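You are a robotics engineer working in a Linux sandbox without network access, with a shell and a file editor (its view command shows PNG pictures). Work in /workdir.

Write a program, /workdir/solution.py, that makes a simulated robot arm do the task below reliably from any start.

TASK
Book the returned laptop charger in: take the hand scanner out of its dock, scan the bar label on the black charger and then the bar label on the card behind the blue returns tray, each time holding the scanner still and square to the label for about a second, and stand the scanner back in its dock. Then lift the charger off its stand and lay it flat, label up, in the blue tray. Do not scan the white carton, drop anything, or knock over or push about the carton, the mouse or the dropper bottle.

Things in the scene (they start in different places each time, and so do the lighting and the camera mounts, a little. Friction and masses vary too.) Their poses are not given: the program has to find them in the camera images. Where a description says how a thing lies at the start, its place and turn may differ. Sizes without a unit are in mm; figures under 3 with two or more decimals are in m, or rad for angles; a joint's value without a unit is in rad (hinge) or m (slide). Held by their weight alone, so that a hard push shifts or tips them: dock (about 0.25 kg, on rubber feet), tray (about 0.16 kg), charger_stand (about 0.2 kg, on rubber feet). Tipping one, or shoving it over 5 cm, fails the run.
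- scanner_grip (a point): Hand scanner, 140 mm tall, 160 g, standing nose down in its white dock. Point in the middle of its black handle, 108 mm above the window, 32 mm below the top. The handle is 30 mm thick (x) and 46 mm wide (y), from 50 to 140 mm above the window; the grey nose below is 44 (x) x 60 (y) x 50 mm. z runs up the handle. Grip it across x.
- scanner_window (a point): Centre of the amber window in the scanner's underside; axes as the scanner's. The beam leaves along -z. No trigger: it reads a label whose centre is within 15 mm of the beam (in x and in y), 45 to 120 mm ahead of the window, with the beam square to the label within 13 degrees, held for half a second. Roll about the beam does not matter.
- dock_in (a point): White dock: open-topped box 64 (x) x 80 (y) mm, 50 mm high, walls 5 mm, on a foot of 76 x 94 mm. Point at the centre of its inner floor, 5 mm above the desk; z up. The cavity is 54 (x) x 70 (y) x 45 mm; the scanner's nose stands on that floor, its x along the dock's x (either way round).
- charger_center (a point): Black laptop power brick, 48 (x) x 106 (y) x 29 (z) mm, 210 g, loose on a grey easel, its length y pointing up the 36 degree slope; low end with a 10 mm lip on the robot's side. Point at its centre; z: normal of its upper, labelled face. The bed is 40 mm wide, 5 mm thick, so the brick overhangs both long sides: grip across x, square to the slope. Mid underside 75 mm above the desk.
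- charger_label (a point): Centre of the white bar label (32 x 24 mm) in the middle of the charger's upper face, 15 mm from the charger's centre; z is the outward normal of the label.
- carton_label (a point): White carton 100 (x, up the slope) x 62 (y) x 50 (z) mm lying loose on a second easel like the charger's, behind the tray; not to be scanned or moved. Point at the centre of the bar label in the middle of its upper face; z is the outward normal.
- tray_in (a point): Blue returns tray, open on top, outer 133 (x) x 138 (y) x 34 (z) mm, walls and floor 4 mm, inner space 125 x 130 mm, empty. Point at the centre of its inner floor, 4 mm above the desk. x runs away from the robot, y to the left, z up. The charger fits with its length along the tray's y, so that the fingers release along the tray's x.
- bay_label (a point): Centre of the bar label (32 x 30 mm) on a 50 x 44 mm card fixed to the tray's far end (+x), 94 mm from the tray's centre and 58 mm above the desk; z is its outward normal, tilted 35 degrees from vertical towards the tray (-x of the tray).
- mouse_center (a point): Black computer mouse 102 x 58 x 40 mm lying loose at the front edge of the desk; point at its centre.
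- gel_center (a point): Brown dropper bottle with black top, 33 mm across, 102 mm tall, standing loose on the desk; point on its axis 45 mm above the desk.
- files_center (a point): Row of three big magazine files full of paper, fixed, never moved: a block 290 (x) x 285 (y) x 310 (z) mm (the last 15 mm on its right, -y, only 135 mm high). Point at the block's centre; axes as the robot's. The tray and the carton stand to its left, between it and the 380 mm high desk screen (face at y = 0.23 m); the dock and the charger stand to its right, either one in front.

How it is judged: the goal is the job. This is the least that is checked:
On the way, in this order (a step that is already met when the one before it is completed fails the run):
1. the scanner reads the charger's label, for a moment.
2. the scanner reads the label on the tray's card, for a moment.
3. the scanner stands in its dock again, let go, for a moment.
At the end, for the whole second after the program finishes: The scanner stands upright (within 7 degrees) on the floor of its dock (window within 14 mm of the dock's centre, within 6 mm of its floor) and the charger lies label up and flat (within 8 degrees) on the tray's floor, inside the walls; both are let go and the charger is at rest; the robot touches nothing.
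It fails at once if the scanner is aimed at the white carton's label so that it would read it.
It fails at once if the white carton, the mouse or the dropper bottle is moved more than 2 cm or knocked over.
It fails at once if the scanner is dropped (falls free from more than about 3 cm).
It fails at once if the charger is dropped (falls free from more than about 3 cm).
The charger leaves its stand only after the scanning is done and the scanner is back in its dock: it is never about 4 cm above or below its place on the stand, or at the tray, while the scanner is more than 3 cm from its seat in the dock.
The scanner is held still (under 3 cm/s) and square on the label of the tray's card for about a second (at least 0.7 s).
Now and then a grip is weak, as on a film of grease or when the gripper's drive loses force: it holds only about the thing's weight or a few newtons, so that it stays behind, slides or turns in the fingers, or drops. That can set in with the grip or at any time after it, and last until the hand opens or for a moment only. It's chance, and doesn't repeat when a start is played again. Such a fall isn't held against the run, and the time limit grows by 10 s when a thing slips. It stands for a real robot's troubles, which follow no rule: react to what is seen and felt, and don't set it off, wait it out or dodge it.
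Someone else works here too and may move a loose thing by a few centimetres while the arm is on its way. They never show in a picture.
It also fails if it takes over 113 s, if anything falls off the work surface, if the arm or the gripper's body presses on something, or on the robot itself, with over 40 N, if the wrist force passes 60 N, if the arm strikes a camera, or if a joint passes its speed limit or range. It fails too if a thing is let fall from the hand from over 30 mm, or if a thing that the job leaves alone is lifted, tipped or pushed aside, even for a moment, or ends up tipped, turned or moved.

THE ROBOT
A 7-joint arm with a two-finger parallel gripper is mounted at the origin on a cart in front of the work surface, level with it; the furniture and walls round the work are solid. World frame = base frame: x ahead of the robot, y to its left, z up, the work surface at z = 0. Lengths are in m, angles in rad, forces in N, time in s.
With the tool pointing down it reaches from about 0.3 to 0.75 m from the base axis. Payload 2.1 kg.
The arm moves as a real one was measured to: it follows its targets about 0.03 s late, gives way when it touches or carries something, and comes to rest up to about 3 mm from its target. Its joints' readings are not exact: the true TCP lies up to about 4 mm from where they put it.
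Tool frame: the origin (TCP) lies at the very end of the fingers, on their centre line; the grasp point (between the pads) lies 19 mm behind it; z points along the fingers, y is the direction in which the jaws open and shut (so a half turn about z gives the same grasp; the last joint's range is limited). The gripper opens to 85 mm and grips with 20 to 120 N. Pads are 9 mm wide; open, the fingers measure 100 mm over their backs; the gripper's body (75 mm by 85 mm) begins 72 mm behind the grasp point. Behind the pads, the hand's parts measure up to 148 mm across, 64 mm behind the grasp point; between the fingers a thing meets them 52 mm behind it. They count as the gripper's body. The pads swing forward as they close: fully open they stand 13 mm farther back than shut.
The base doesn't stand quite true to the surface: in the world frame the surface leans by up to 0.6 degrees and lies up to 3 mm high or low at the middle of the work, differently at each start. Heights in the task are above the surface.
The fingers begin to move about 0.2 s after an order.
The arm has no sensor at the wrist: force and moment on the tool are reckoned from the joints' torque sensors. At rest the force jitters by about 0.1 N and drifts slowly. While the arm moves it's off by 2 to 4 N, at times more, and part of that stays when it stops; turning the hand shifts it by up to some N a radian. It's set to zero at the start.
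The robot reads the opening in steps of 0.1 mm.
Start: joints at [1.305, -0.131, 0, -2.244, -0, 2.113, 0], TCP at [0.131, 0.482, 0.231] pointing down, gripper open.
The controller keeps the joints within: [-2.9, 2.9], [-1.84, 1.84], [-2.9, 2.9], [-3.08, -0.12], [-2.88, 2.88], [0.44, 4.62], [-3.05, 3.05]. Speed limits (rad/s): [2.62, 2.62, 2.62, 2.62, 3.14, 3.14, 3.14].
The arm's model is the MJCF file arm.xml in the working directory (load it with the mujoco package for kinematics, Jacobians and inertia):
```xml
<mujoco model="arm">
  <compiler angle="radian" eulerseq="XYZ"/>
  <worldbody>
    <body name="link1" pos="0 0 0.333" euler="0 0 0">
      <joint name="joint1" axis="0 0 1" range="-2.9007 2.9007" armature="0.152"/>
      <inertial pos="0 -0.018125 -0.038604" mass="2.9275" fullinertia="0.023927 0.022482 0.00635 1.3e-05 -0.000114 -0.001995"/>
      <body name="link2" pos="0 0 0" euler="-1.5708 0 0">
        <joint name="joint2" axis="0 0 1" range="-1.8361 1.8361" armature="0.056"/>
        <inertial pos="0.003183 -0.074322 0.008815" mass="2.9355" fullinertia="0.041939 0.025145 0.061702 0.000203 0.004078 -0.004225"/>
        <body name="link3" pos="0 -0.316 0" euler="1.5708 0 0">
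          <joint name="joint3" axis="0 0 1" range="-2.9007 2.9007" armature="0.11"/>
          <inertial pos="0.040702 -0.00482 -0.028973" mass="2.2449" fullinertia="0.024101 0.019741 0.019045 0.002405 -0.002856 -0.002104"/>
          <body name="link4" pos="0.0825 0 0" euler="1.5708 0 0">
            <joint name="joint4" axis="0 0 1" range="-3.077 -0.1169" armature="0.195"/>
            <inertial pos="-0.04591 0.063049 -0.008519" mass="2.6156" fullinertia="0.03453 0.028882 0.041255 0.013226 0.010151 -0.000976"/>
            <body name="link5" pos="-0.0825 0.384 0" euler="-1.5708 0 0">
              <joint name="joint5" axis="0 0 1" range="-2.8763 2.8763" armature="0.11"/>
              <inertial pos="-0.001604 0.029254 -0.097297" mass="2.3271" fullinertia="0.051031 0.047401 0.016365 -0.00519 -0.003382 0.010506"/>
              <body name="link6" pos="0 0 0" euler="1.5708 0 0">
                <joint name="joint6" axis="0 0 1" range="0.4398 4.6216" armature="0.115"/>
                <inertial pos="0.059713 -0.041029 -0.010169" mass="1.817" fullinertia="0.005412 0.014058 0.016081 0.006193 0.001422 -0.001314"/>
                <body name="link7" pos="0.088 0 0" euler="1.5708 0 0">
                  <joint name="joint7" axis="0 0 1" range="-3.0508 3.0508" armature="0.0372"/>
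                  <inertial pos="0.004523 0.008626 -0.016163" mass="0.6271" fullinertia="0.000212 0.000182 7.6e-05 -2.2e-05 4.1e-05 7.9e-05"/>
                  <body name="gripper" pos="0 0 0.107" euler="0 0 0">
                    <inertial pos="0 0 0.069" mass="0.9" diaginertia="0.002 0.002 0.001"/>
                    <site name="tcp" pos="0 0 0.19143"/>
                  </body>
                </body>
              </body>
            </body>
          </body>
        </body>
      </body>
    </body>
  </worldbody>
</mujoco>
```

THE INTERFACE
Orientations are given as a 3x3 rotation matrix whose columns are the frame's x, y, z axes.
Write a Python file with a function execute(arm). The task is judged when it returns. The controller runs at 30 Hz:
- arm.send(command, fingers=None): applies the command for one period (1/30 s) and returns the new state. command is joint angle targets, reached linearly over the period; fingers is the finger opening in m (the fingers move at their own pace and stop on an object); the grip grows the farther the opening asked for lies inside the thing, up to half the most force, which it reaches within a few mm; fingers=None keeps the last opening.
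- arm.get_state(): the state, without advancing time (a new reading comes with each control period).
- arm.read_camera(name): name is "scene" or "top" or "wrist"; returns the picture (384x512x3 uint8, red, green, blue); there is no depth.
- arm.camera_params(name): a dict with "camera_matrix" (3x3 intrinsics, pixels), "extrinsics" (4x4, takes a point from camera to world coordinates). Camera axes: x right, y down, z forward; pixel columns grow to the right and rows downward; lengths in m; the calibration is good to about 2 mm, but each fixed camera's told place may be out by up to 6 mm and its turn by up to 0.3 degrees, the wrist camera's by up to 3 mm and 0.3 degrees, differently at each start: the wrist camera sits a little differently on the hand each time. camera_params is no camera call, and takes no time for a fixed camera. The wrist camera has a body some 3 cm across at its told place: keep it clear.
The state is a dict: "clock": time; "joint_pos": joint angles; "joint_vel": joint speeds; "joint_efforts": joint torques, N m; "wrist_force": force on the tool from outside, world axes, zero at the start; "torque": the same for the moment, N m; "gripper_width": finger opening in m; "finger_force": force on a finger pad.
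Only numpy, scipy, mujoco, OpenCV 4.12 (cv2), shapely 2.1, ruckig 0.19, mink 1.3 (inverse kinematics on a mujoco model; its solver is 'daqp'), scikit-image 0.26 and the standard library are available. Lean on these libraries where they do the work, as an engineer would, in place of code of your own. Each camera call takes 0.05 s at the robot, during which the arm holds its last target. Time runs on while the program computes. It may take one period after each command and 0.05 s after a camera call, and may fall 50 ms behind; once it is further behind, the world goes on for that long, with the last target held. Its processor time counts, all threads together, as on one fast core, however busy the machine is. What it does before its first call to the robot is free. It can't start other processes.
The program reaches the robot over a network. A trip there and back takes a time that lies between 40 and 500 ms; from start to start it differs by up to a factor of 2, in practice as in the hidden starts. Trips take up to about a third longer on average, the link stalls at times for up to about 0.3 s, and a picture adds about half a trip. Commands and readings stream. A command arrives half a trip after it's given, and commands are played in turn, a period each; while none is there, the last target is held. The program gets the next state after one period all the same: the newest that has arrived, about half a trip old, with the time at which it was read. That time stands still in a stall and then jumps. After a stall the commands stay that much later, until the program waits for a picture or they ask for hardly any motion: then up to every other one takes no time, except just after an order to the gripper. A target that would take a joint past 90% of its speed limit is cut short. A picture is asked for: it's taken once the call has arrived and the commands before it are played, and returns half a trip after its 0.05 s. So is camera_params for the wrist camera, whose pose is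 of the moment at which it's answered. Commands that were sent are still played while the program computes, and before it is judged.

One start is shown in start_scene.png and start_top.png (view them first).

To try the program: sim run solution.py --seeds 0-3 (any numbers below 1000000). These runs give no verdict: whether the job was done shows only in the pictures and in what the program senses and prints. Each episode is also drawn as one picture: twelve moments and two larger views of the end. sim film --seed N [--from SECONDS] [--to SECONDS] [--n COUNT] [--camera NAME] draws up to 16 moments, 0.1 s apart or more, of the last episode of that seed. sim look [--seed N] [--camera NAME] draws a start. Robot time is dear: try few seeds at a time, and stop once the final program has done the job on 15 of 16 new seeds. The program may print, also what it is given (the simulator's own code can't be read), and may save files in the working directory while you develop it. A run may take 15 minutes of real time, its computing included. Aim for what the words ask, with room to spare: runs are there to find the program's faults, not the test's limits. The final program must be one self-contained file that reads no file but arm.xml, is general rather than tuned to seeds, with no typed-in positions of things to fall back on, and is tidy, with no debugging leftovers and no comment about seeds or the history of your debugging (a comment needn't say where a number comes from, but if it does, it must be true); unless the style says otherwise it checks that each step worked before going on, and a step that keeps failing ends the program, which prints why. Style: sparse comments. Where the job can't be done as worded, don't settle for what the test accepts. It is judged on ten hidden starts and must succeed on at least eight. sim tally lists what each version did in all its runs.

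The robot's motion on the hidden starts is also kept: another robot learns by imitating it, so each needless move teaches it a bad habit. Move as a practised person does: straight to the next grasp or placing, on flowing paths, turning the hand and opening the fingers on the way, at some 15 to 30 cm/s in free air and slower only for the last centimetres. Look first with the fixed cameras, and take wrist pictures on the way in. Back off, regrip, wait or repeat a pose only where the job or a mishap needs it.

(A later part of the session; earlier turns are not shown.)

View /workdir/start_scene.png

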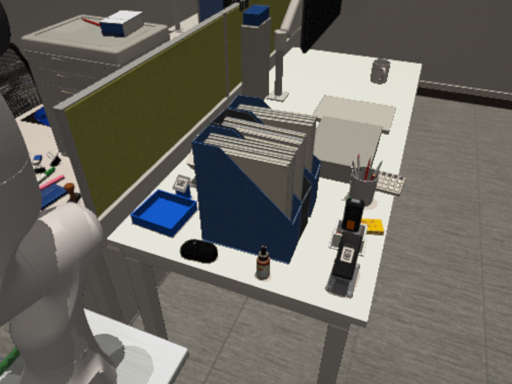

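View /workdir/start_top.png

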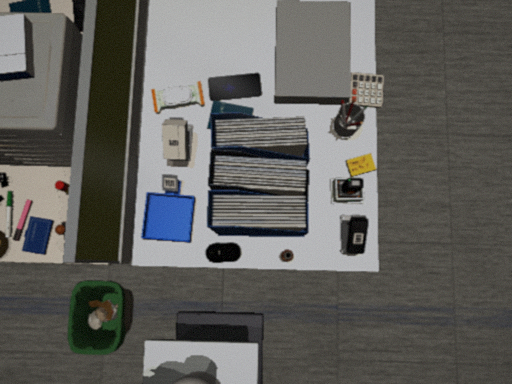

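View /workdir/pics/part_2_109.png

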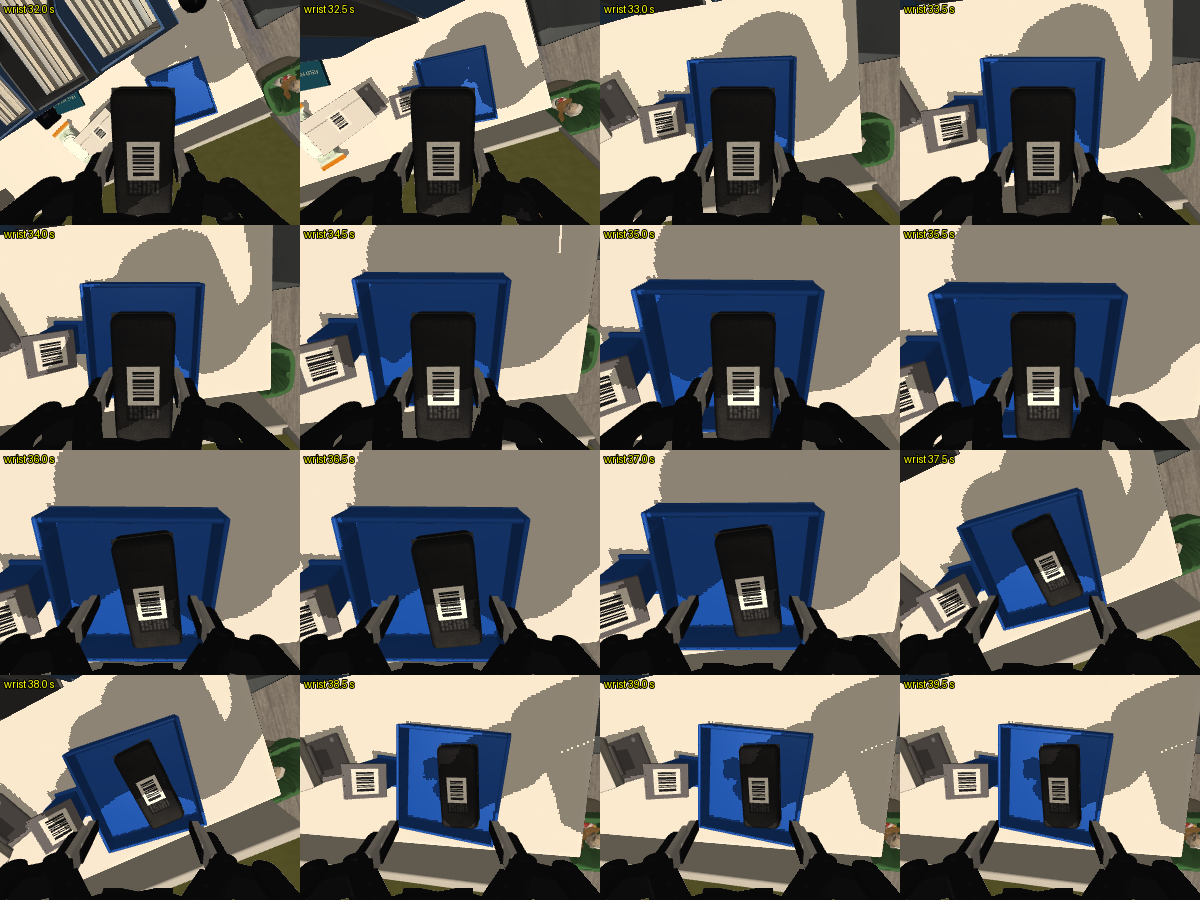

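```bash
cd /workdir && sim film --seed 109 --from 34.9 --to 36.4 --n 16 --camera wrist; sim film --seed 106 --from 31.5 --to 33.75 --n 16 --camera wrist; cat src/log.py; cat at.py
```

```text
picture: /workdir/pics/part_3_109.png
picture: /workdir/pics/part_4_106.png


import pickle as _pk, time as _tm, os as _os
class _Log:
    def __init__(s,arm): s.a=arm; s.S=[]; s.I=[]; s.C={}; s.f=None
    def send(s,q,fingers=None):
        st=s.a.send(q,fingers)
        if fingers is not None: s.f=fingers
        s.S.append((np.array(q),s.f,st)); return st
    def get_state(s): return s.a.get_state()
    def read_camera(s,n):
        im=s.a.read_camera(n); s.I.append((n,im,s.a.get_state(),len(s.S))); return im
    def camera_params(s,n):
        c=s.a.camera_params(n); s.C.setdefault(n,(c,s.a.get_state())); return c
_ex=execute
def execute(arm):
    L=_Log(arm)
    try: _ex(L)
    finally:
        n='data/run_%d.pkl'%(_tm.time_ns()//1000000%10**9); print('log',n)
        _pk.dump(dict(S=L.S,I=L.I,C=L.C,X=globals().get('_X')),open(n,'wb'))
import pickle,sys
exec(open('full.py').read());np.set_printoptions(precision=3,suppress=True,linewidth=200);P=Planner()
L=pickle.load(open('data/run_%s.pkl'%sys.argv[1],'rb'));a,b=float(sys.argv[2]),float(sys.argv[3]);n=int(sys.argv[4]) if len(sys.argv)>4 else 1
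for q,f,s in L['S'][::n]:
    if a<=s['clock']<=b:print('%.2f'%s['clock'],f,P.fk(q)[:3,3],P.fk(s['joint_pos'])[:3,3],s['wrist_force'].round(1),'%.1f %.1f'%(s['gripper_width']*1e3,s['finger_force']))
```

View /workdir/pics/part_3_109.png

View /workdir/pics/part_4_106.png

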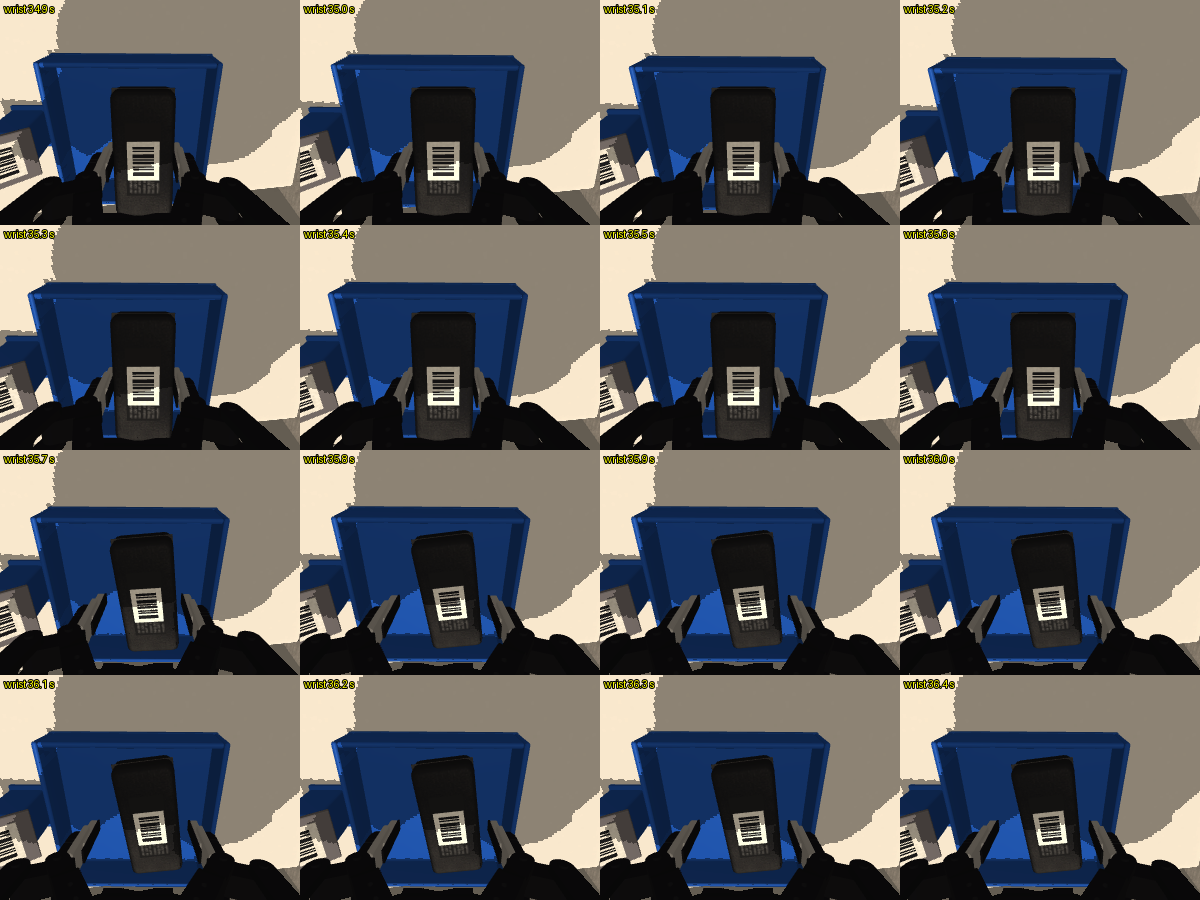

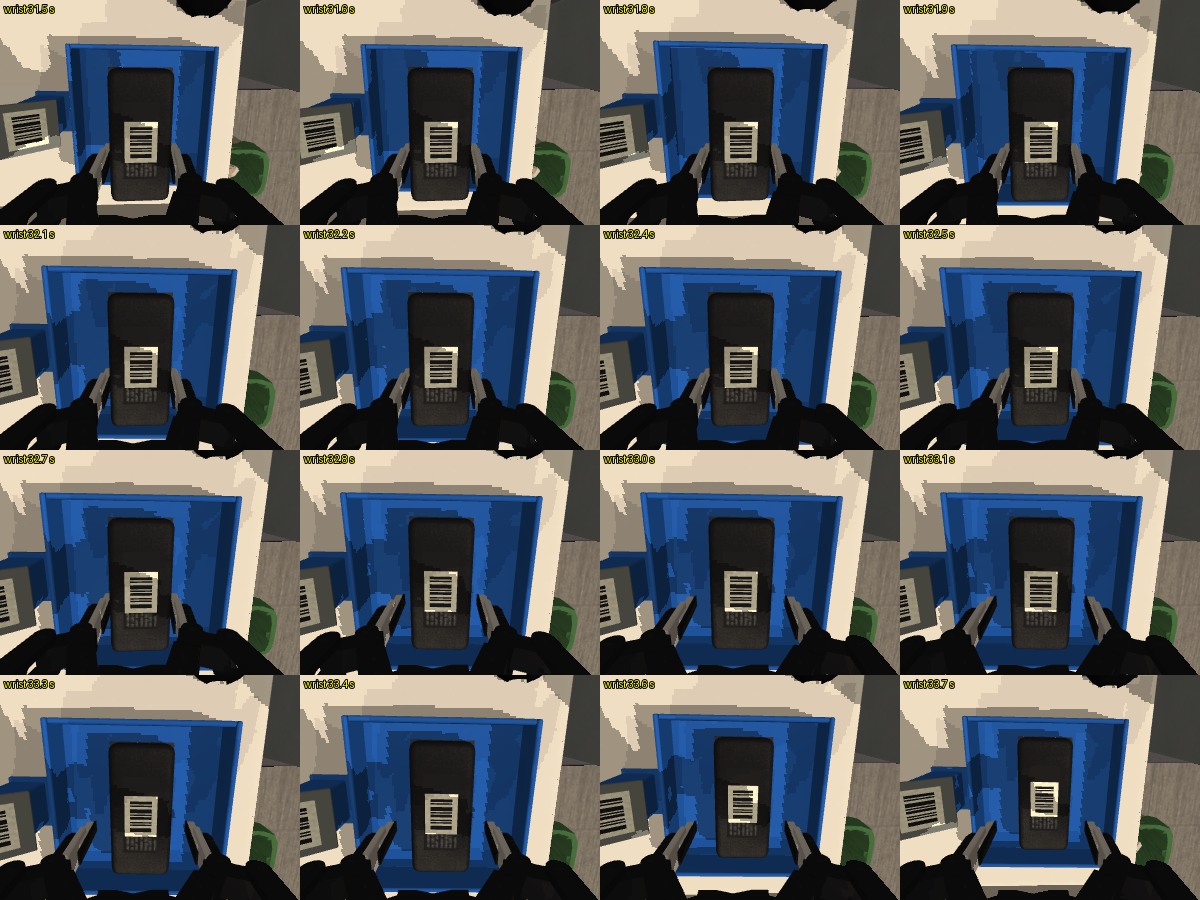

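```bash
cd /workdir && sim run dev.py --seeds 109
```

```text
seed 109: ran (38.29 s, 0.96 s of it while the program computed)
  peaks (forces smoothed over 0.04 s; joint_speed as a share of its limit): {'wrist_N': 6.38, 'joint_speed': 0.47}
  printed:
      1.1 s: files 0.77 [ 0.4485 -0.1603  0.001 ]
      1.1 s: tray 0.93 [ 5.167e-01  9.720e-02 -2.000e-04] [ 0.    -0.    -0.154]
      1.1 s: scanner 0.89 [ 0.5557 -0.3867  0.005 ] [-0.    -0.    -0.087]
      1.1 s: charger 0.99 [ 0.4197 -0.4627  0.0867] [-0.008 -0.628 -0.025]
      6.4 s: scanner 0.93 [ 0.5563 -0.3786  0.0074] [0.0006 0.0081 0.0024] [-0.001 -0.001  0.002]
     11.3 s: in hand 0.95 [-0.0005 -0.0021 -0.0001] [-0.003 -0.031 -0.002]
     11.3 s: charger 0.99 [ 0.4215 -0.4536  0.087 ] [0.0012 0.0009 0.0003] [ 0.    -0.     0.039]
     11.3 s: label at [ 0.005   0.0046 -0.0791] 3.6
     12.3 s: in hand 0.94 [-0.0006 -0.0021 -0.0002] [-0.003 -0.033 -0.003]
     12.3 s: charger 1.00 [ 0.4218 -0.4532  0.087 ] [ 0.0003  0.0004 -0.0001] [ 0.    -0.    -0.001]
     12.3 s: label at [ 0.005   0.0053 -0.0794] 3.7
     16.0 s: in hand 0.94 [-0.0005 -0.002  -0.0002] [-0.003 -0.03  -0.001]
     16.0 s: tray 0.97 [ 0.5193  0.1063 -0.002 ] [ 0.0023  0.005  -0.0018] [-0.    -0.     0.003]
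     16.0 s: label at [ 0.0019  0.0049 -0.0825] 0.9
     16.9 s: in hand 0.93 [-0.0005 -0.0021 -0.0003] [-0.003 -0.03   0.   ]
     16.9 s: tray 0.97 [ 0.5194  0.106  -0.0022] [ 0.0001 -0.0003 -0.0001] [-0.    -0.    -0.001]
     16.9 s: label at [ 0.002   0.0046 -0.0826] 0.9
     21.0 s: in hand 0.96 [-0.0004 -0.0021 -0.0003] [-0.002 -0.029  0.001]
     21.0 s: dock 0.83 [ 0.002  -0.0018  0.0002] [-0.001  0.    -0.003]
     23.9 s: docked 0.85 [ 0.0001 -0.0009  0.0019] 1.4
     26.4 s: charger 1.00 [ 0.424  -0.4512  0.0903] [0.0022 0.002  0.0033] [ 0.     0.    -0.002]
     33.5 s: in hand 0.73 [0.0024 0.     0.0111] [-0.001 -0.2    0.034]
     33.5 s: tray 0.93 [0.5195 0.1063 0.002 ] [0.0002 0.0003 0.0042] [-0.001 -0.     0.003]
     35.9 s: laid 0.86
     35.9 s: in tray [-0.0126  0.0046  0.014 ] 0.4
     36.7 s: done
    log data/run_221288657.pkl
seed 109 drawn, picture: /workdir/pics/film_48_109.png
1 run
```

```bash
cd /workdir && ls; ls data | wc -l; cat > ih.py <<'E'
import pickle,sys
exec(open('full.py').read());np.set_printoptions(precision=4,suppress=True,linewidth=200);P=Planner()
L=pickle.load(open('data/run_%s.pkl'%sys.argv[1],'rb'))
c,s=L['C']['wrist'];K=c['camera_matrix'];M=inv(P.fk(s['joint_pos']))@c['extrinsics']
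for i,(n,im,s,k) in enumerate(L['I']): print(i,n,s['clock'],s['gripper_width'])
im=L['I'][-2][1];cv2.imwrite('pics/t.png',cv2.resize(np.hstack([im,(255*(im/255.)**.45).astype(np.uint8)])[...,::-1],None,fx=1.6,fy=1.6))
print(M,K)
E
python ih.py 221288657
```

View /workdir/pics/t.png

```text
arm.xml
at.py
build.sh
d2.py
data
dev.py
dr.txt
dr0.txt
dr1.txt
dr2.txt
dr3.txt
dry.py
full.py
i1.py
i2.py
i3.py
kin.py
m.py
mk.sh
o.txt
o0.txt
o1.txt
o2.txt
o3.txt
pics
probe.py
solution.py
src
start_scene.png
start_top.png
t3.py
t4.py
t5.py
th.py
tv.py
tw.py
v.py
v2.py
w.py
wk.py
39
0 top 0.65 0.085422
1 scene 1.0583 0.085422
2 wrist 6.375 0.068034
3 wrist 11.3333 0.028704
4 wrist 12.3 0.028704
5 wrist 15.9583 0.028704
6 wrist 16.8917 0.028704
7 wrist 21.0167 0.028704
8 wrist 23.9 0.068034
9 wrist 26.3917 0.07396799999999999
10 wrist 33.475 0.044573999999999996
11 wrist 35.925 0.072036
[[-0.0002  0.9578  0.2875 -0.0819]
 [-1.     -0.0001 -0.0005 -0.008 ]
 [-0.0005 -0.2875  0.9578 -0.1718]
 [ 0.      0.      0.      1.    ]] [[379.5034   0.     251.712 ]
 [  0.     379.5034 188.7705]
 [  0.       0.       1.    ]]
```

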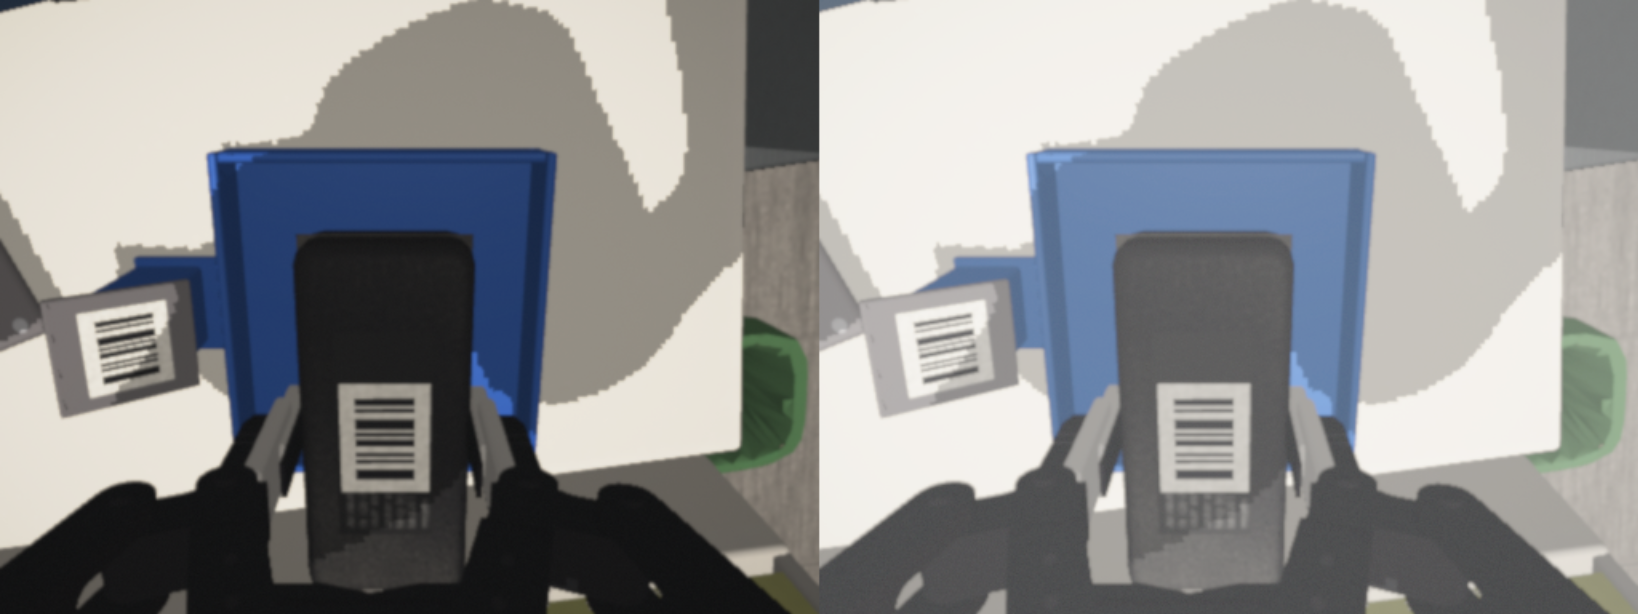

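```bash
cd /workdir && python at.py 221288657 26.4 29.5 2 | cut -c1-150; python at.py 221288657 33.4 36 2; cat > ih.py <<'E'
import pickle,sys
exec(open('full.py').read());np.set_printoptions(precision=4,suppress=True,linewidth=200);P=Planner()
L=pickle.load(open('data/run_%s.pkl'%sys.argv[1],'rb'))
c,s=L['C']['wrist'];K=c['camera_matrix'];M=inv(P.fk(s['joint_pos']))@c['extrinsics']
def V(i):
    n,im,s,k=L['I'][i];t=P.fk(s['joint_pos']);v=View(im,K,t@M);hide_hand(v,t,s['gripper_width']);return v,t,im,k
v,t,im,k=V(-3)
C,q=locate([v],CHARGER,frame(0.424,-0.4512,0.0903,-.0,-SLOPE),.02,.02,.3,.004);print(C,q)
s=[s for _,f,s in L['S'][k:] if s['finger_force']>45][2]
held=inv(P.fk(s['joint_pos']))@C;print(held)
square = Rotation.align_vectors((0, np.sign(held[1, 1]), 0), held[:3, 1])[0].as_matrix();held[:3, :3] = square @ held[:3, :3]
v,tool,im,k=V(-2)
T, pads, reaches = tool @ held, tool @ frame(z=-0.015), (10, 5, 3, 2)
kept = refine([v], CHARGER, T, pads, (.005, .003, .0002, .01, .05, .02), reaches)
poses = grid(T, pads, span(.021, .003), (0,), np.arange(-.01, .05, .005), pitch=span(1, .05))
S=search([v], CHARGER, T, poses, .002)
free = refine([v], CHARGER, S, pads,(.01, .003, .02, .01, .1, .02), reaches)
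out=[]
for T,q in((T,0),kept,(S,0),free):
    print(q,(inv(tool)@T-held)[:3,3],turn(held,inv(tool)@T))
    o=cv2.resize((255*(im/255.)**.5).astype(np.uint8)*1,None,fx=3,fy=3); o[cv2.resize(v.hidden,None,fx=3,fy=3)>0]//=2
    for p in v.project(apply(T,v.outline(CHARGER,T,160)[0])): cv2.circle(o,tuple(int(x) for x in (p+.5)*3),2,(255,0,0),-1)
    out.append(o[380:,500:950])
cv2.imwrite('pics/t.png',np.hstack(out)[...,::-1])
E
python ih.py 221288657
```

View /workdir/pics/t.png

```text
26.43 0.074 [ 0.4   -0.453  0.173] [ 0.4   -0.454  0.171] [1.3 0.2 1. ] 74.0 0.0
26.45 0.074 [ 0.4   -0.453  0.172] [ 0.4   -0.454  0.171] [1.2 0.1 1.1] 74.0 0.0
26.52 0.074 [ 0.401 -0.453  0.171] [ 0.4   -0.454  0.171] [1.2 0.4 0.9] 74.0 0.0
26.62 0.074 [ 0.401 -0.453  0.169] [ 0.4   -0.454  0.171] [0.8 0.2 1.1] 74.0 0.0
26.67 0.074 [ 0.401 -0.453  0.165] [ 0.4   -0.454  0.171] [0.8 0.3 1.1] 74.0 0.0
26.76 0.074 [ 0.402 -0.453  0.16 ] [ 0.4   -0.454  0.171] [0.5 0.4 1.1] 74.0 0.0
26.82 0.074 [ 0.402 -0.453  0.153] [ 0.4   -0.454  0.171] [0.6 0.2 0.7] 74.0 0.0
26.89 0.074 [ 0.403 -0.453  0.145] [ 0.4   -0.453  0.17 ] [-0.1  1.5  0.5] 74.0 0.0
26.96 0.074 [ 0.404 -0.452  0.137] [ 0.4   -0.453  0.167] [0.6 0.7 2.8] 74.0 0.0
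27.02 0.074 [ 0.405 -0.452  0.129] [ 0.401 -0.452  0.16 ] [0.1 0.2 2.5] 74.0 0.0
27.10 0.074 [ 0.407 -0.452  0.122] [ 0.401 -0.452  0.151] [ 0.3  2.1 -0.2] 74.0 0.0
27.16 0.074 [ 0.409 -0.452  0.115] [ 0.401 -0.451  0.143] [-1.5  1.3 -0.7] 74.0 0.0
27.23 0.074 [ 0.412 -0.452  0.108] [ 0.402 -0.451  0.135] [ 1.7 -0.4 -0.4] 74.0 0.0
27.28 0.074 [ 0.416 -0.452  0.102] [ 0.403 -0.451  0.128] [-0.2  0.5 -0.1] 74.0 0.0
27.35 0.074 [ 0.42  -0.451  0.096] [ 0.404 -0.451  0.122] [-1.  -0.3  0.8] 74.0 0.0
27.43 0.074 [ 0.423 -0.451  0.092] [ 0.407 -0.45   0.115] [-1.4  1.2  1.9] 74.0 0.0
27.48 0.074 [ 0.425 -0.451  0.089] [ 0.409 -0.45   0.11 ] [0.9 1.6 2.2] 74.0 0.0
27.54 0.074 [ 0.427 -0.451  0.086] [ 0.412 -0.45   0.104] [ 0.1  1.8 -0.3] 74.0 0.0
27.63 0.074 [ 0.428 -0.451  0.085] [ 0.417 -0.45   0.098] [0.6 0.8 0.9] 74.0 0.0
27.68 0.0 [ 0.428 -0.451  0.084] [ 0.42  -0.45   0.094] [ 0.2  1.8 -0.3] 74.0 0.0
27.76 0.0 [ 0.428 -0.451  0.084] [ 0.424 -0.45   0.088] [ 2.   1.1 -0.3] 74.0 0.0
27.82 0.0 [ 0.428 -0.451  0.084] [ 0.426 -0.45   0.085] [-0.1  1.2  0.2] 74.0 0.0
27.89 0.0 [ 0.428 -0.451  0.084] [ 0.427 -0.45   0.084] [-0.1  1.4  1.3] 74.0 0.0
27.96 0.0 [ 0.428 -0.451  0.084] [ 0.427 -0.451  0.084] [-0.3  1.   1.8] 74.0 0.0
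28.03 0.0 [ 0.428 -0.451  0.084] [ 0.427 -0.451  0.084] [-0.7  1.1  1.5] 74.0 0.0
28.09 0.0 [ 0.428 -0.451  0.084] [ 0.427 -0.451  0.084] [-0.4  1.5  1.4] 74.0 0.0
28.15 0.0 [ 0.428 -0.451  0.084] [ 0.428 -0.451  0.084] [0.  1.1 1.8] 71.6 0.0
28.21 0.0 [ 0.428 -0.451  0.084] [ 0.428 -0.451  0.084] [-0.2  1.6  1.7] 63.1 0.0
28.30 0.0 [ 0.428 -0.451  0.084] [ 0.427 -0.452  0.084] [-0.4 -0.   2.1] 49.4 1.0
28.35 0.0 [ 0.428 -0.451  0.084] [ 0.427 -0.452  0.085] [-1.2  0.4 -1.8] 44.6 63.2
28.43 0.0 [ 0.428 -0.451  0.084] [ 0.427 -0.452  0.085] [-2.1  1.6  2.4] 44.6 63.8
28.48 0.0 [ 0.428 -0.451  0.084] [ 0.427 -0.452  0.085] [-1.9  1.   1.6] 44.6 63.8
28.56 0.0 [ 0.428 -0.451  0.085] [ 0.427 -0.452  0.085] [-1.9  1.1  1.4] 44.6 63.8
28.58 0.0 [ 0.427 -0.451  0.086] [ 0.427 -0.452  0.085] [-1.8  1.1  1.5] 44.6 63.8
28.68 0.0 [ 0.426 -0.451  0.089] [ 0.427 -0.452  0.085] [-1.8  0.9  1.5] 44.6 63.8
28.72 0.0 [ 0.423 -0.451  0.094] [ 0.427 -0.452  0.085] [-1.8  1.1  1.5] 44.6 63.8
28.83 0.0 [ 0.421 -0.452  0.103] [ 0.427 -0.452  0.085] [-1.1  1.   1.1] 44.6 63.8
28.89 0.0 [ 0.419 -0.452  0.115] [ 0.427 -0.453  0.085] [ 0.3  1.  -2. ] 44.6 63.4
28.94 0.0 [ 0.418 -0.452  0.13 ] [ 0.427 -0.453  0.085] [ 1.1  0.5 -3.7] 44.6 63.3
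29.02 0.0 [ 0.418 -0.452  0.146] [ 0.425 -0.452  0.088] [ 0.6  1.  -5.2] 44.6 63.2
29.09 0.0 [ 0.418 -0.452  0.164] [ 0.422 -0.453  0.094] [-0.1  0.6 -5. ] 44.6 63.2
29.17 0.0 [ 0.418 -0.452  0.182] [ 0.42  -0.454  0.105] [-0.1  2.8 -6.9] 44.6 63.2
29.22 0.0 [ 0.419 -0.452  0.2  ] [ 0.419 -0.454  0.116] [-0.6  1.2 -5.2] 44.6 63.2
29.30 0.0 [ 0.419 -0.452  0.218] [ 0.418 -0.455  0.139] [-1.5  1.4 -4.9] 44.6 63.2
29.35 0.0 [ 0.419 -0.451  0.236] [ 0.419 -0.455  0.153] [-2.   1.9 -6.1] 44.6 63.2
29.41 0.0 [ 0.419 -0.45   0.254] [ 0.419 -0.454  0.17 ] [-0.9 -0.7 -3.7] 44.6 63.2
29.47 0.0 [ 0.419 -0.448  0.272] [ 0.419 -0.453  0.185] [-0.6  1.4 -5.5] 44.6 63.3
33.59 0.0 [0.52  0.107 0.103] [0.519 0.107 0.101] [-0.2 -3.4 -1.9] 44.6 63.2
33.65 0.0 [0.52  0.108 0.102] [0.519 0.107 0.101] [-0.3 -3.6 -1.7] 44.6 63.2
33.72 0.0 [0.519 0.108 0.101] [0.519 0.107 0.101] [-0.1 -3.3 -1.9] 44.6 63.2
33.76 0.0 [0.518 0.11  0.099] [0.519 0.107 0.101] [ 0.3 -3.5 -1.8] 44.6 63.2
33.85 0.0 [0.517 0.112 0.095] [0.519 0.107 0.101] [ 0.4 -3.3 -1.4] 44.6 63.2
33.92 0.0 [0.515 0.113 0.09 ] [0.519 0.107 0.101] [ 0.1 -3.3 -1.7] 44.6 63.2
33.99 0.0 [0.515 0.114 0.084] [0.519 0.107 0.1  ] [ 0.1 -1.6 -1.6] 44.6 63.2
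34.07 0.0 [0.514 0.114 0.078] [0.518 0.109 0.098] [-0.7 -1.7 -1.1] 44.6 63.2
34.09 0.0 [0.514 0.114 0.071] [0.518 0.11  0.097] [-1.1 -1.5  0.1] 44.6 63.2
34.20 0.0 [0.514 0.113 0.065] [0.516 0.113 0.088] [ 0.8 -0.8 -0.4] 44.6 63.2
34.26 0.0 [0.514 0.113 0.058] [0.515 0.114 0.082] [-1.2 -2.3 -0.3] 44.6 63.2
34.33 0.0 [0.514 0.113 0.052] [0.514 0.112 0.076] [ 0.4 -4.6 -1. ] 44.6 63.2
34.38 0.0 [0.514 0.113 0.046] [0.513 0.111 0.07 ] [ 0.4 -2.9 -1.2] 44.6 63.2
34.47 0.0 [0.514 0.113 0.041] [0.512 0.111 0.063] [-2.2 -4.3 -2.8] 44.6 63.2
34.52 0.0 [0.514 0.112 0.037] [0.512 0.112 0.057] [ 0.3 -2.6 -0.8] 44.6 63.2
34.61 0.0 [0.514 0.112 0.034] [0.512 0.113 0.049] [-0.4 -3.  -2.3] 44.6 63.2
34.67 0.0 [0.514 0.112 0.031] [0.512 0.113 0.044] [ 0.1 -3.1 -2. ] 44.6 63.2
34.73 0.0 [0.514 0.111 0.028] [0.512 0.112 0.038] [-1.4 -2.  -1.2] 44.6 63.2
34.81 0.0 [0.514 0.111 0.026] [0.512 0.111 0.034] [ 0.6 -1.9 -0.2] 44.6 63.2
34.85 0.0 [0.514 0.11  0.025] [0.512 0.111 0.032] [-1.3 -3.1 -1.6] 44.6 63.2
34.92 0.0 [0.514 0.11  0.024] [0.512 0.111 0.029] [-3.  -2.9 -1.9] 44.6 63.2
35.01 0.0 [0.514 0.11  0.023] [0.512 0.11  0.026] [-0.2 -3.5 -1.4] 44.6 63.2
35.05 0.0 [0.514 0.11  0.023] [0.512 0.11  0.025] [-0.3 -3.7 -2.9] 44.6 63.2
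35.10 0.0 [0.514 0.11  0.023] [0.512 0.109 0.024] [-2.1 -3.2 -2.5] 44.6 63.2
35.19 0.072 [0.514 0.11  0.023] [0.512 0.109 0.022] [-1.1 -3.3 -1.6] 44.6 63.2
35.27 0.072 [0.514 0.11  0.023] [0.512 0.109 0.022] [-1.6 -2.7 -1.7] 44.6 63.2
35.33 0.072 [0.514 0.11  0.023] [0.512 0.109 0.022] [-1.6 -2.8 -1.7] 44.6 63.2
35.41 0.072 [0.514 0.11  0.023] [0.513 0.109 0.022] [-1.8 -3.3 -1.5] 44.6 63.2
35.42 0.072 [0.514 0.11  0.023] [0.513 0.109 0.022] [-1.8 -3.2 -1.7] 44.6 63.2
35.96 0.072 [0.514 0.11  0.023] [0.514 0.109 0.023] [-1.7 -1.6 -0.3] 72.0 0.0
36.00 0.072 [0.514 0.11  0.025] [0.514 0.109 0.023] [-1.5 -1.4 -0.7] 72.0 0.0
[[ 0.8092 -0.0104 -0.5875  0.423 ]
 [ 0.0084  0.9999 -0.0061 -0.4511]
 [ 0.5875  0.      0.8092  0.091 ]
 [ 0.      0.      0.      1.    ]] 0.9996238708496094
[[ 1.     -0.0014 -0.0035  0.0002]
 [-0.0014 -1.      0.0041 -0.0013]
 [-0.0035 -0.0041 -1.     -0.0075]
 [ 0.      0.      0.      1.    ]]
0 [ 0. -0.  0.] [0. 0. 0.]
0.6723798411761143 [ 0.0017 -0.0018  0.    ] [ 0.0032  0.0058 -0.0036]
0 [0.0015 0.     0.0099] [ 0.  -0.2  0. ]
0.6774410987967875 [ 0.0028 -0.0003  0.01  ] [ 0.0007 -0.1516  0.0265]
```

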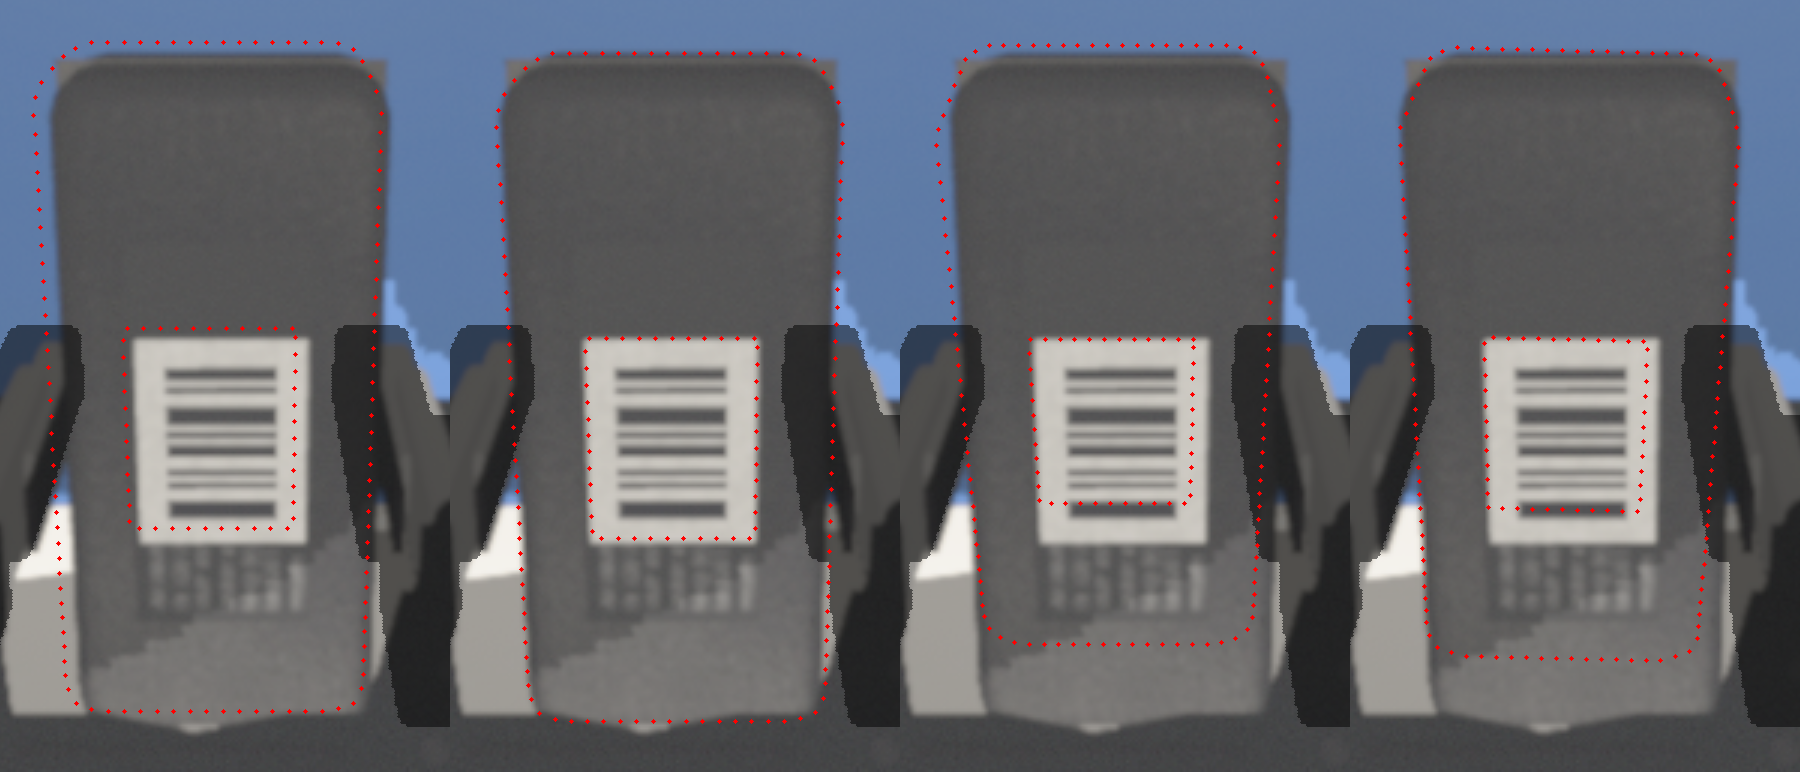

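```bash
cd /workdir && cat > ih2.py <<'E'
import pickle,sys,glob
exec(open('full.py').read());np.set_printoptions(precision=3,suppress=True,linewidth=200);P=Planner()
cv2.setNumThreads(1)
import os
cases=[]
if os.path.exists('data/held.pk'): cases=pickle.load(open('data/held.pk','rb'))
else:
  for f in sorted(glob.glob('data/run_*.pkl')):
    L=pickle.load(open(f,'rb'))
    if 'wrist' not in L['C']: continue
    c,s=L['C']['wrist'];K=c['camera_matrix'];M=inv(P.fk(s['joint_pos']))@c['extrinsics']
    last=None;held=None
    for n,im,s,k in L['I']:
        if n!='wrist':continue
        w=s['gripper_width']
        if w>.06: last=(im,s,k);held=None;continue
        if w<.02 or last is None: continue
        name='S' if w<.035 else 'C'; model=SCANNER if name=='S' else CHARGER
        if held is None:
            im0,s0,k0=last;t=P.fk(s0['joint_pos']);v=View(im0,K,t@M);hide_hand(v,t,s0['gripper_width'])
            g=[x for _,_,x in L['S'][k0:k] if x['finger_force']>45 and x['gripper_width']<.05]
            if len(g)<3: continue
            tg=P.fk(g[2]['joint_pos'])
            T=tg@inv(SCANNER_GRIP if name=='S' else CHARGER_GRIP)
            if name=='C' and abs(tilt_of(T)-SLOPE)<.2:
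                y=np.arctan2(T[1,0],T[0,0]) if T[2,0]>0 else np.arctan2(-T[1,0],-T[0,0]); T=frame(*T[:3,3],y,-SLOPE)
            else: T=level(T)
            T,q=locate([v],model,T,.02,.02,.2,.003)
            held=inv(tg)@T;a=0 if name=='S' else 1
            held[:3,:3]=Rotation.align_vectors((0,np.sign(held[1,a]),0),held[:3,a])[0].as_matrix()@held[:3,:3]
            cases.append((f[9:-4],s['clock'],name,im,K,M,P.fk(s['joint_pos']),w,held,q))
        else: cases.append((f[9:-4],s['clock'],name,im,K,M,P.fk(s['joint_pos']),w,held,q))
  pickle.dump(cases,open('data/held.pk','wb'))
class J(Job):
    def __init__(s):pass
import inspect
for f,t,name,im,K,M,tool,w,held,q0 in cases:
    if name not in sys.argv[1]: continue
    v=View(im,K,tool@M);hide_hand(v,tool,w);j=J();j.held=held;j.model=SCANNER if name=='S' else CHARGER
    R=[];_r=refine
    def refine(*a,**k):
        r=_r(*a,**k);R.append(r);return r
    T,q=j.fit_held(v,tool);refine=_r
    print(f,'%5.1f'%t,name,'%.2f'%q0,' | '.join('%s%.2f %s %5.2f'%('*' if r[0] is T else ' ',r[1],((inv(tool)@r[0]-held)[:3,3]*1e3).round().astype(int),turn(held,inv(tool)@r[0])[1]) for r in R))
E
OMP_NUM_THREADS=1 python ih2.py C
```

```text
219654094  35.9 C 1.00 *0.82 [2 0 0]  0.02 |  0.74 [2 0 3] -0.03
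219655328  23.9 C 0.96  -0.02 [3 0 0]  0.01 | *0.17 [-52  -1  21] -0.28
219655328  33.2 C 0.88 *0.83 [0 0 0]  0.01 |  0.84 [1 0 2]  0.02
219655402  25.0 C 0.97  -0.01 [2 0 0]  0.01 | *0.11 [-31   1 -19] -0.19
219655402  34.5 C 0.97 *0.84 [0 0 0]  0.02 |  0.84 [ 0  0 -1]  0.01
219774962  21.0 C 0.96  0.10 [1 0 0]  0.00 | *0.29 [-11   8  38]  0.12
219774962  30.0 C 0.99 *0.94 [2 2 0]  0.01 |  0.94 [ 1  2 -2] -0.01
219778571  22.4 C 0.97  0.12 [ 2 -7  0]  0.01 | *0.31 [-52  -2  28] -0.25
219778571  31.6 C 0.89  0.59 [2 0 0] -0.03 | *0.81 [ 2  0 -4]  0.03
219780915  34.3 C 0.95 *0.95 [ 2 -1  0]  0.01 |  0.95 [ 2 -1 -1]  0.01
219782107  34.3 C 1.00 *0.75 [2 0 0] -0.02 |  0.75 [2 0 0] -0.02
219811197  21.9 C 0.97  0.08 [-1 -1  0] -0.01 | *0.23 [-10  -2  44]  0.09
219811197  31.5 C 1.00 *0.70 [0 1 0]  0.02 |  0.71 [-1  1 -1]  0.02
219815686  32.4 C 0.92 *0.70 [1 1 0] -0.01 |  0.70 [1 1 0] -0.01
220088957  22.9 C 0.97  0.13 [ 1 -4  0]  0.00 | *0.28 [-10  -2  39]  0.13
220088957  32.4 C 0.93 *0.82 [1 2 0] -0.02 |  0.79 [ 1  2 -2] -0.00
220090195  32.1 C 1.00 *0.95 [1 0 0]  0.02 |  0.97 [2 1 2]  0.03
220091135  22.4 C 0.97  0.07 [ 2 -3  0]  0.01 | *0.24 [-24  -3  -3] -0.15
220091135  31.6 C 0.91  0.73 [2 0 0] -0.03 | *0.87 [ 1  0 -4]  0.02
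220109102  26.5 C 0.95  0.00 [6 0 0]  0.03 | *0.35 [-1  0 59]  0.19
220109102  35.8 C 0.97 *0.89 [ 2 -1  0]  0.01 |  0.88 [ 1 -1 -1]  0.00
220131091  23.3 C 0.96  0.04 [1 0 0]  0.01 | *0.32 [-11   4  37]  0.12
220131091  32.6 C 0.94 *0.79 [2 0 0] -0.02 |  0.77 [2 0 1] -0.04
220131134  22.4 C 0.93  0.05 [1 0 0]  0.01 | *0.35 [-13  -4  30]  0.11
220131134  31.9 C 0.93  0.72 [-3 -1  0] -0.03 | *0.96 [1 0 6]  0.01
220136752  22.7 C 0.97  0.08 [ 0 -4  0]  0.00 | *0.21 [-55  -1  17] -0.26
220136752  32.8 C 0.99 *0.98 [-1  3  0]  0.02 |  0.99 [-3  2 -3] -0.01
220150190  32.9 C 1.00 *0.98 [1 1 0] -0.01 |  0.96 [ 1  1 -2]  0.00
220288803  37.1 C 0.98 *0.93 [ 2 -1  0]  0.01 |  0.93 [ 1 -1 -1]  0.00
220343204  41.8 C 0.99  0.70 [1 2 0] -0.03 | *0.86 [ 0  2 -4]  0.01
220448424  46.1 C 1.00 *0.69 [-2  0  0] -0.01 |  0.68 [-2  0  1] -0.01
220630875  40.6 C 1.00 *0.98 [ 1 -1  0]  0.02 |  0.97 [-1 -1 -3] -0.00
220679715  34.5 C 1.00  0.24 [1 1 0] -0.00 | *0.92 [-5  1 21] -0.74
220785794  30.4 C 1.00 *0.70 [1 1 0] -0.00 |  0.67 [ 1  1 -1]  0.01
220785794  39.5 C 1.00  0.70 [-2  0  0] -0.09 | *0.95 [-1  0  5]  0.01
220831939  37.1 C 1.00 *0.97 [1 2 0]  0.01 |  0.97 [1 2 0]  0.01
220875291  27.8 C 1.00  0.40 [1 0 2]  0.11 | *1.00 [-3  0 13]  0.03
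220875291  29.1 C 1.00  0.31 [ 1 -1  1]  0.05 | *1.00 [-14   1  12]  0.06
220875291  35.3 C 1.00 *0.98 [1 1 0]  0.01 |  0.97 [ 0  1 -1]  0.01
221288657  33.5 C 1.00  0.67 [ 2 -2  0]  0.01 | *0.68 [ 3  0 10] -0.15
```

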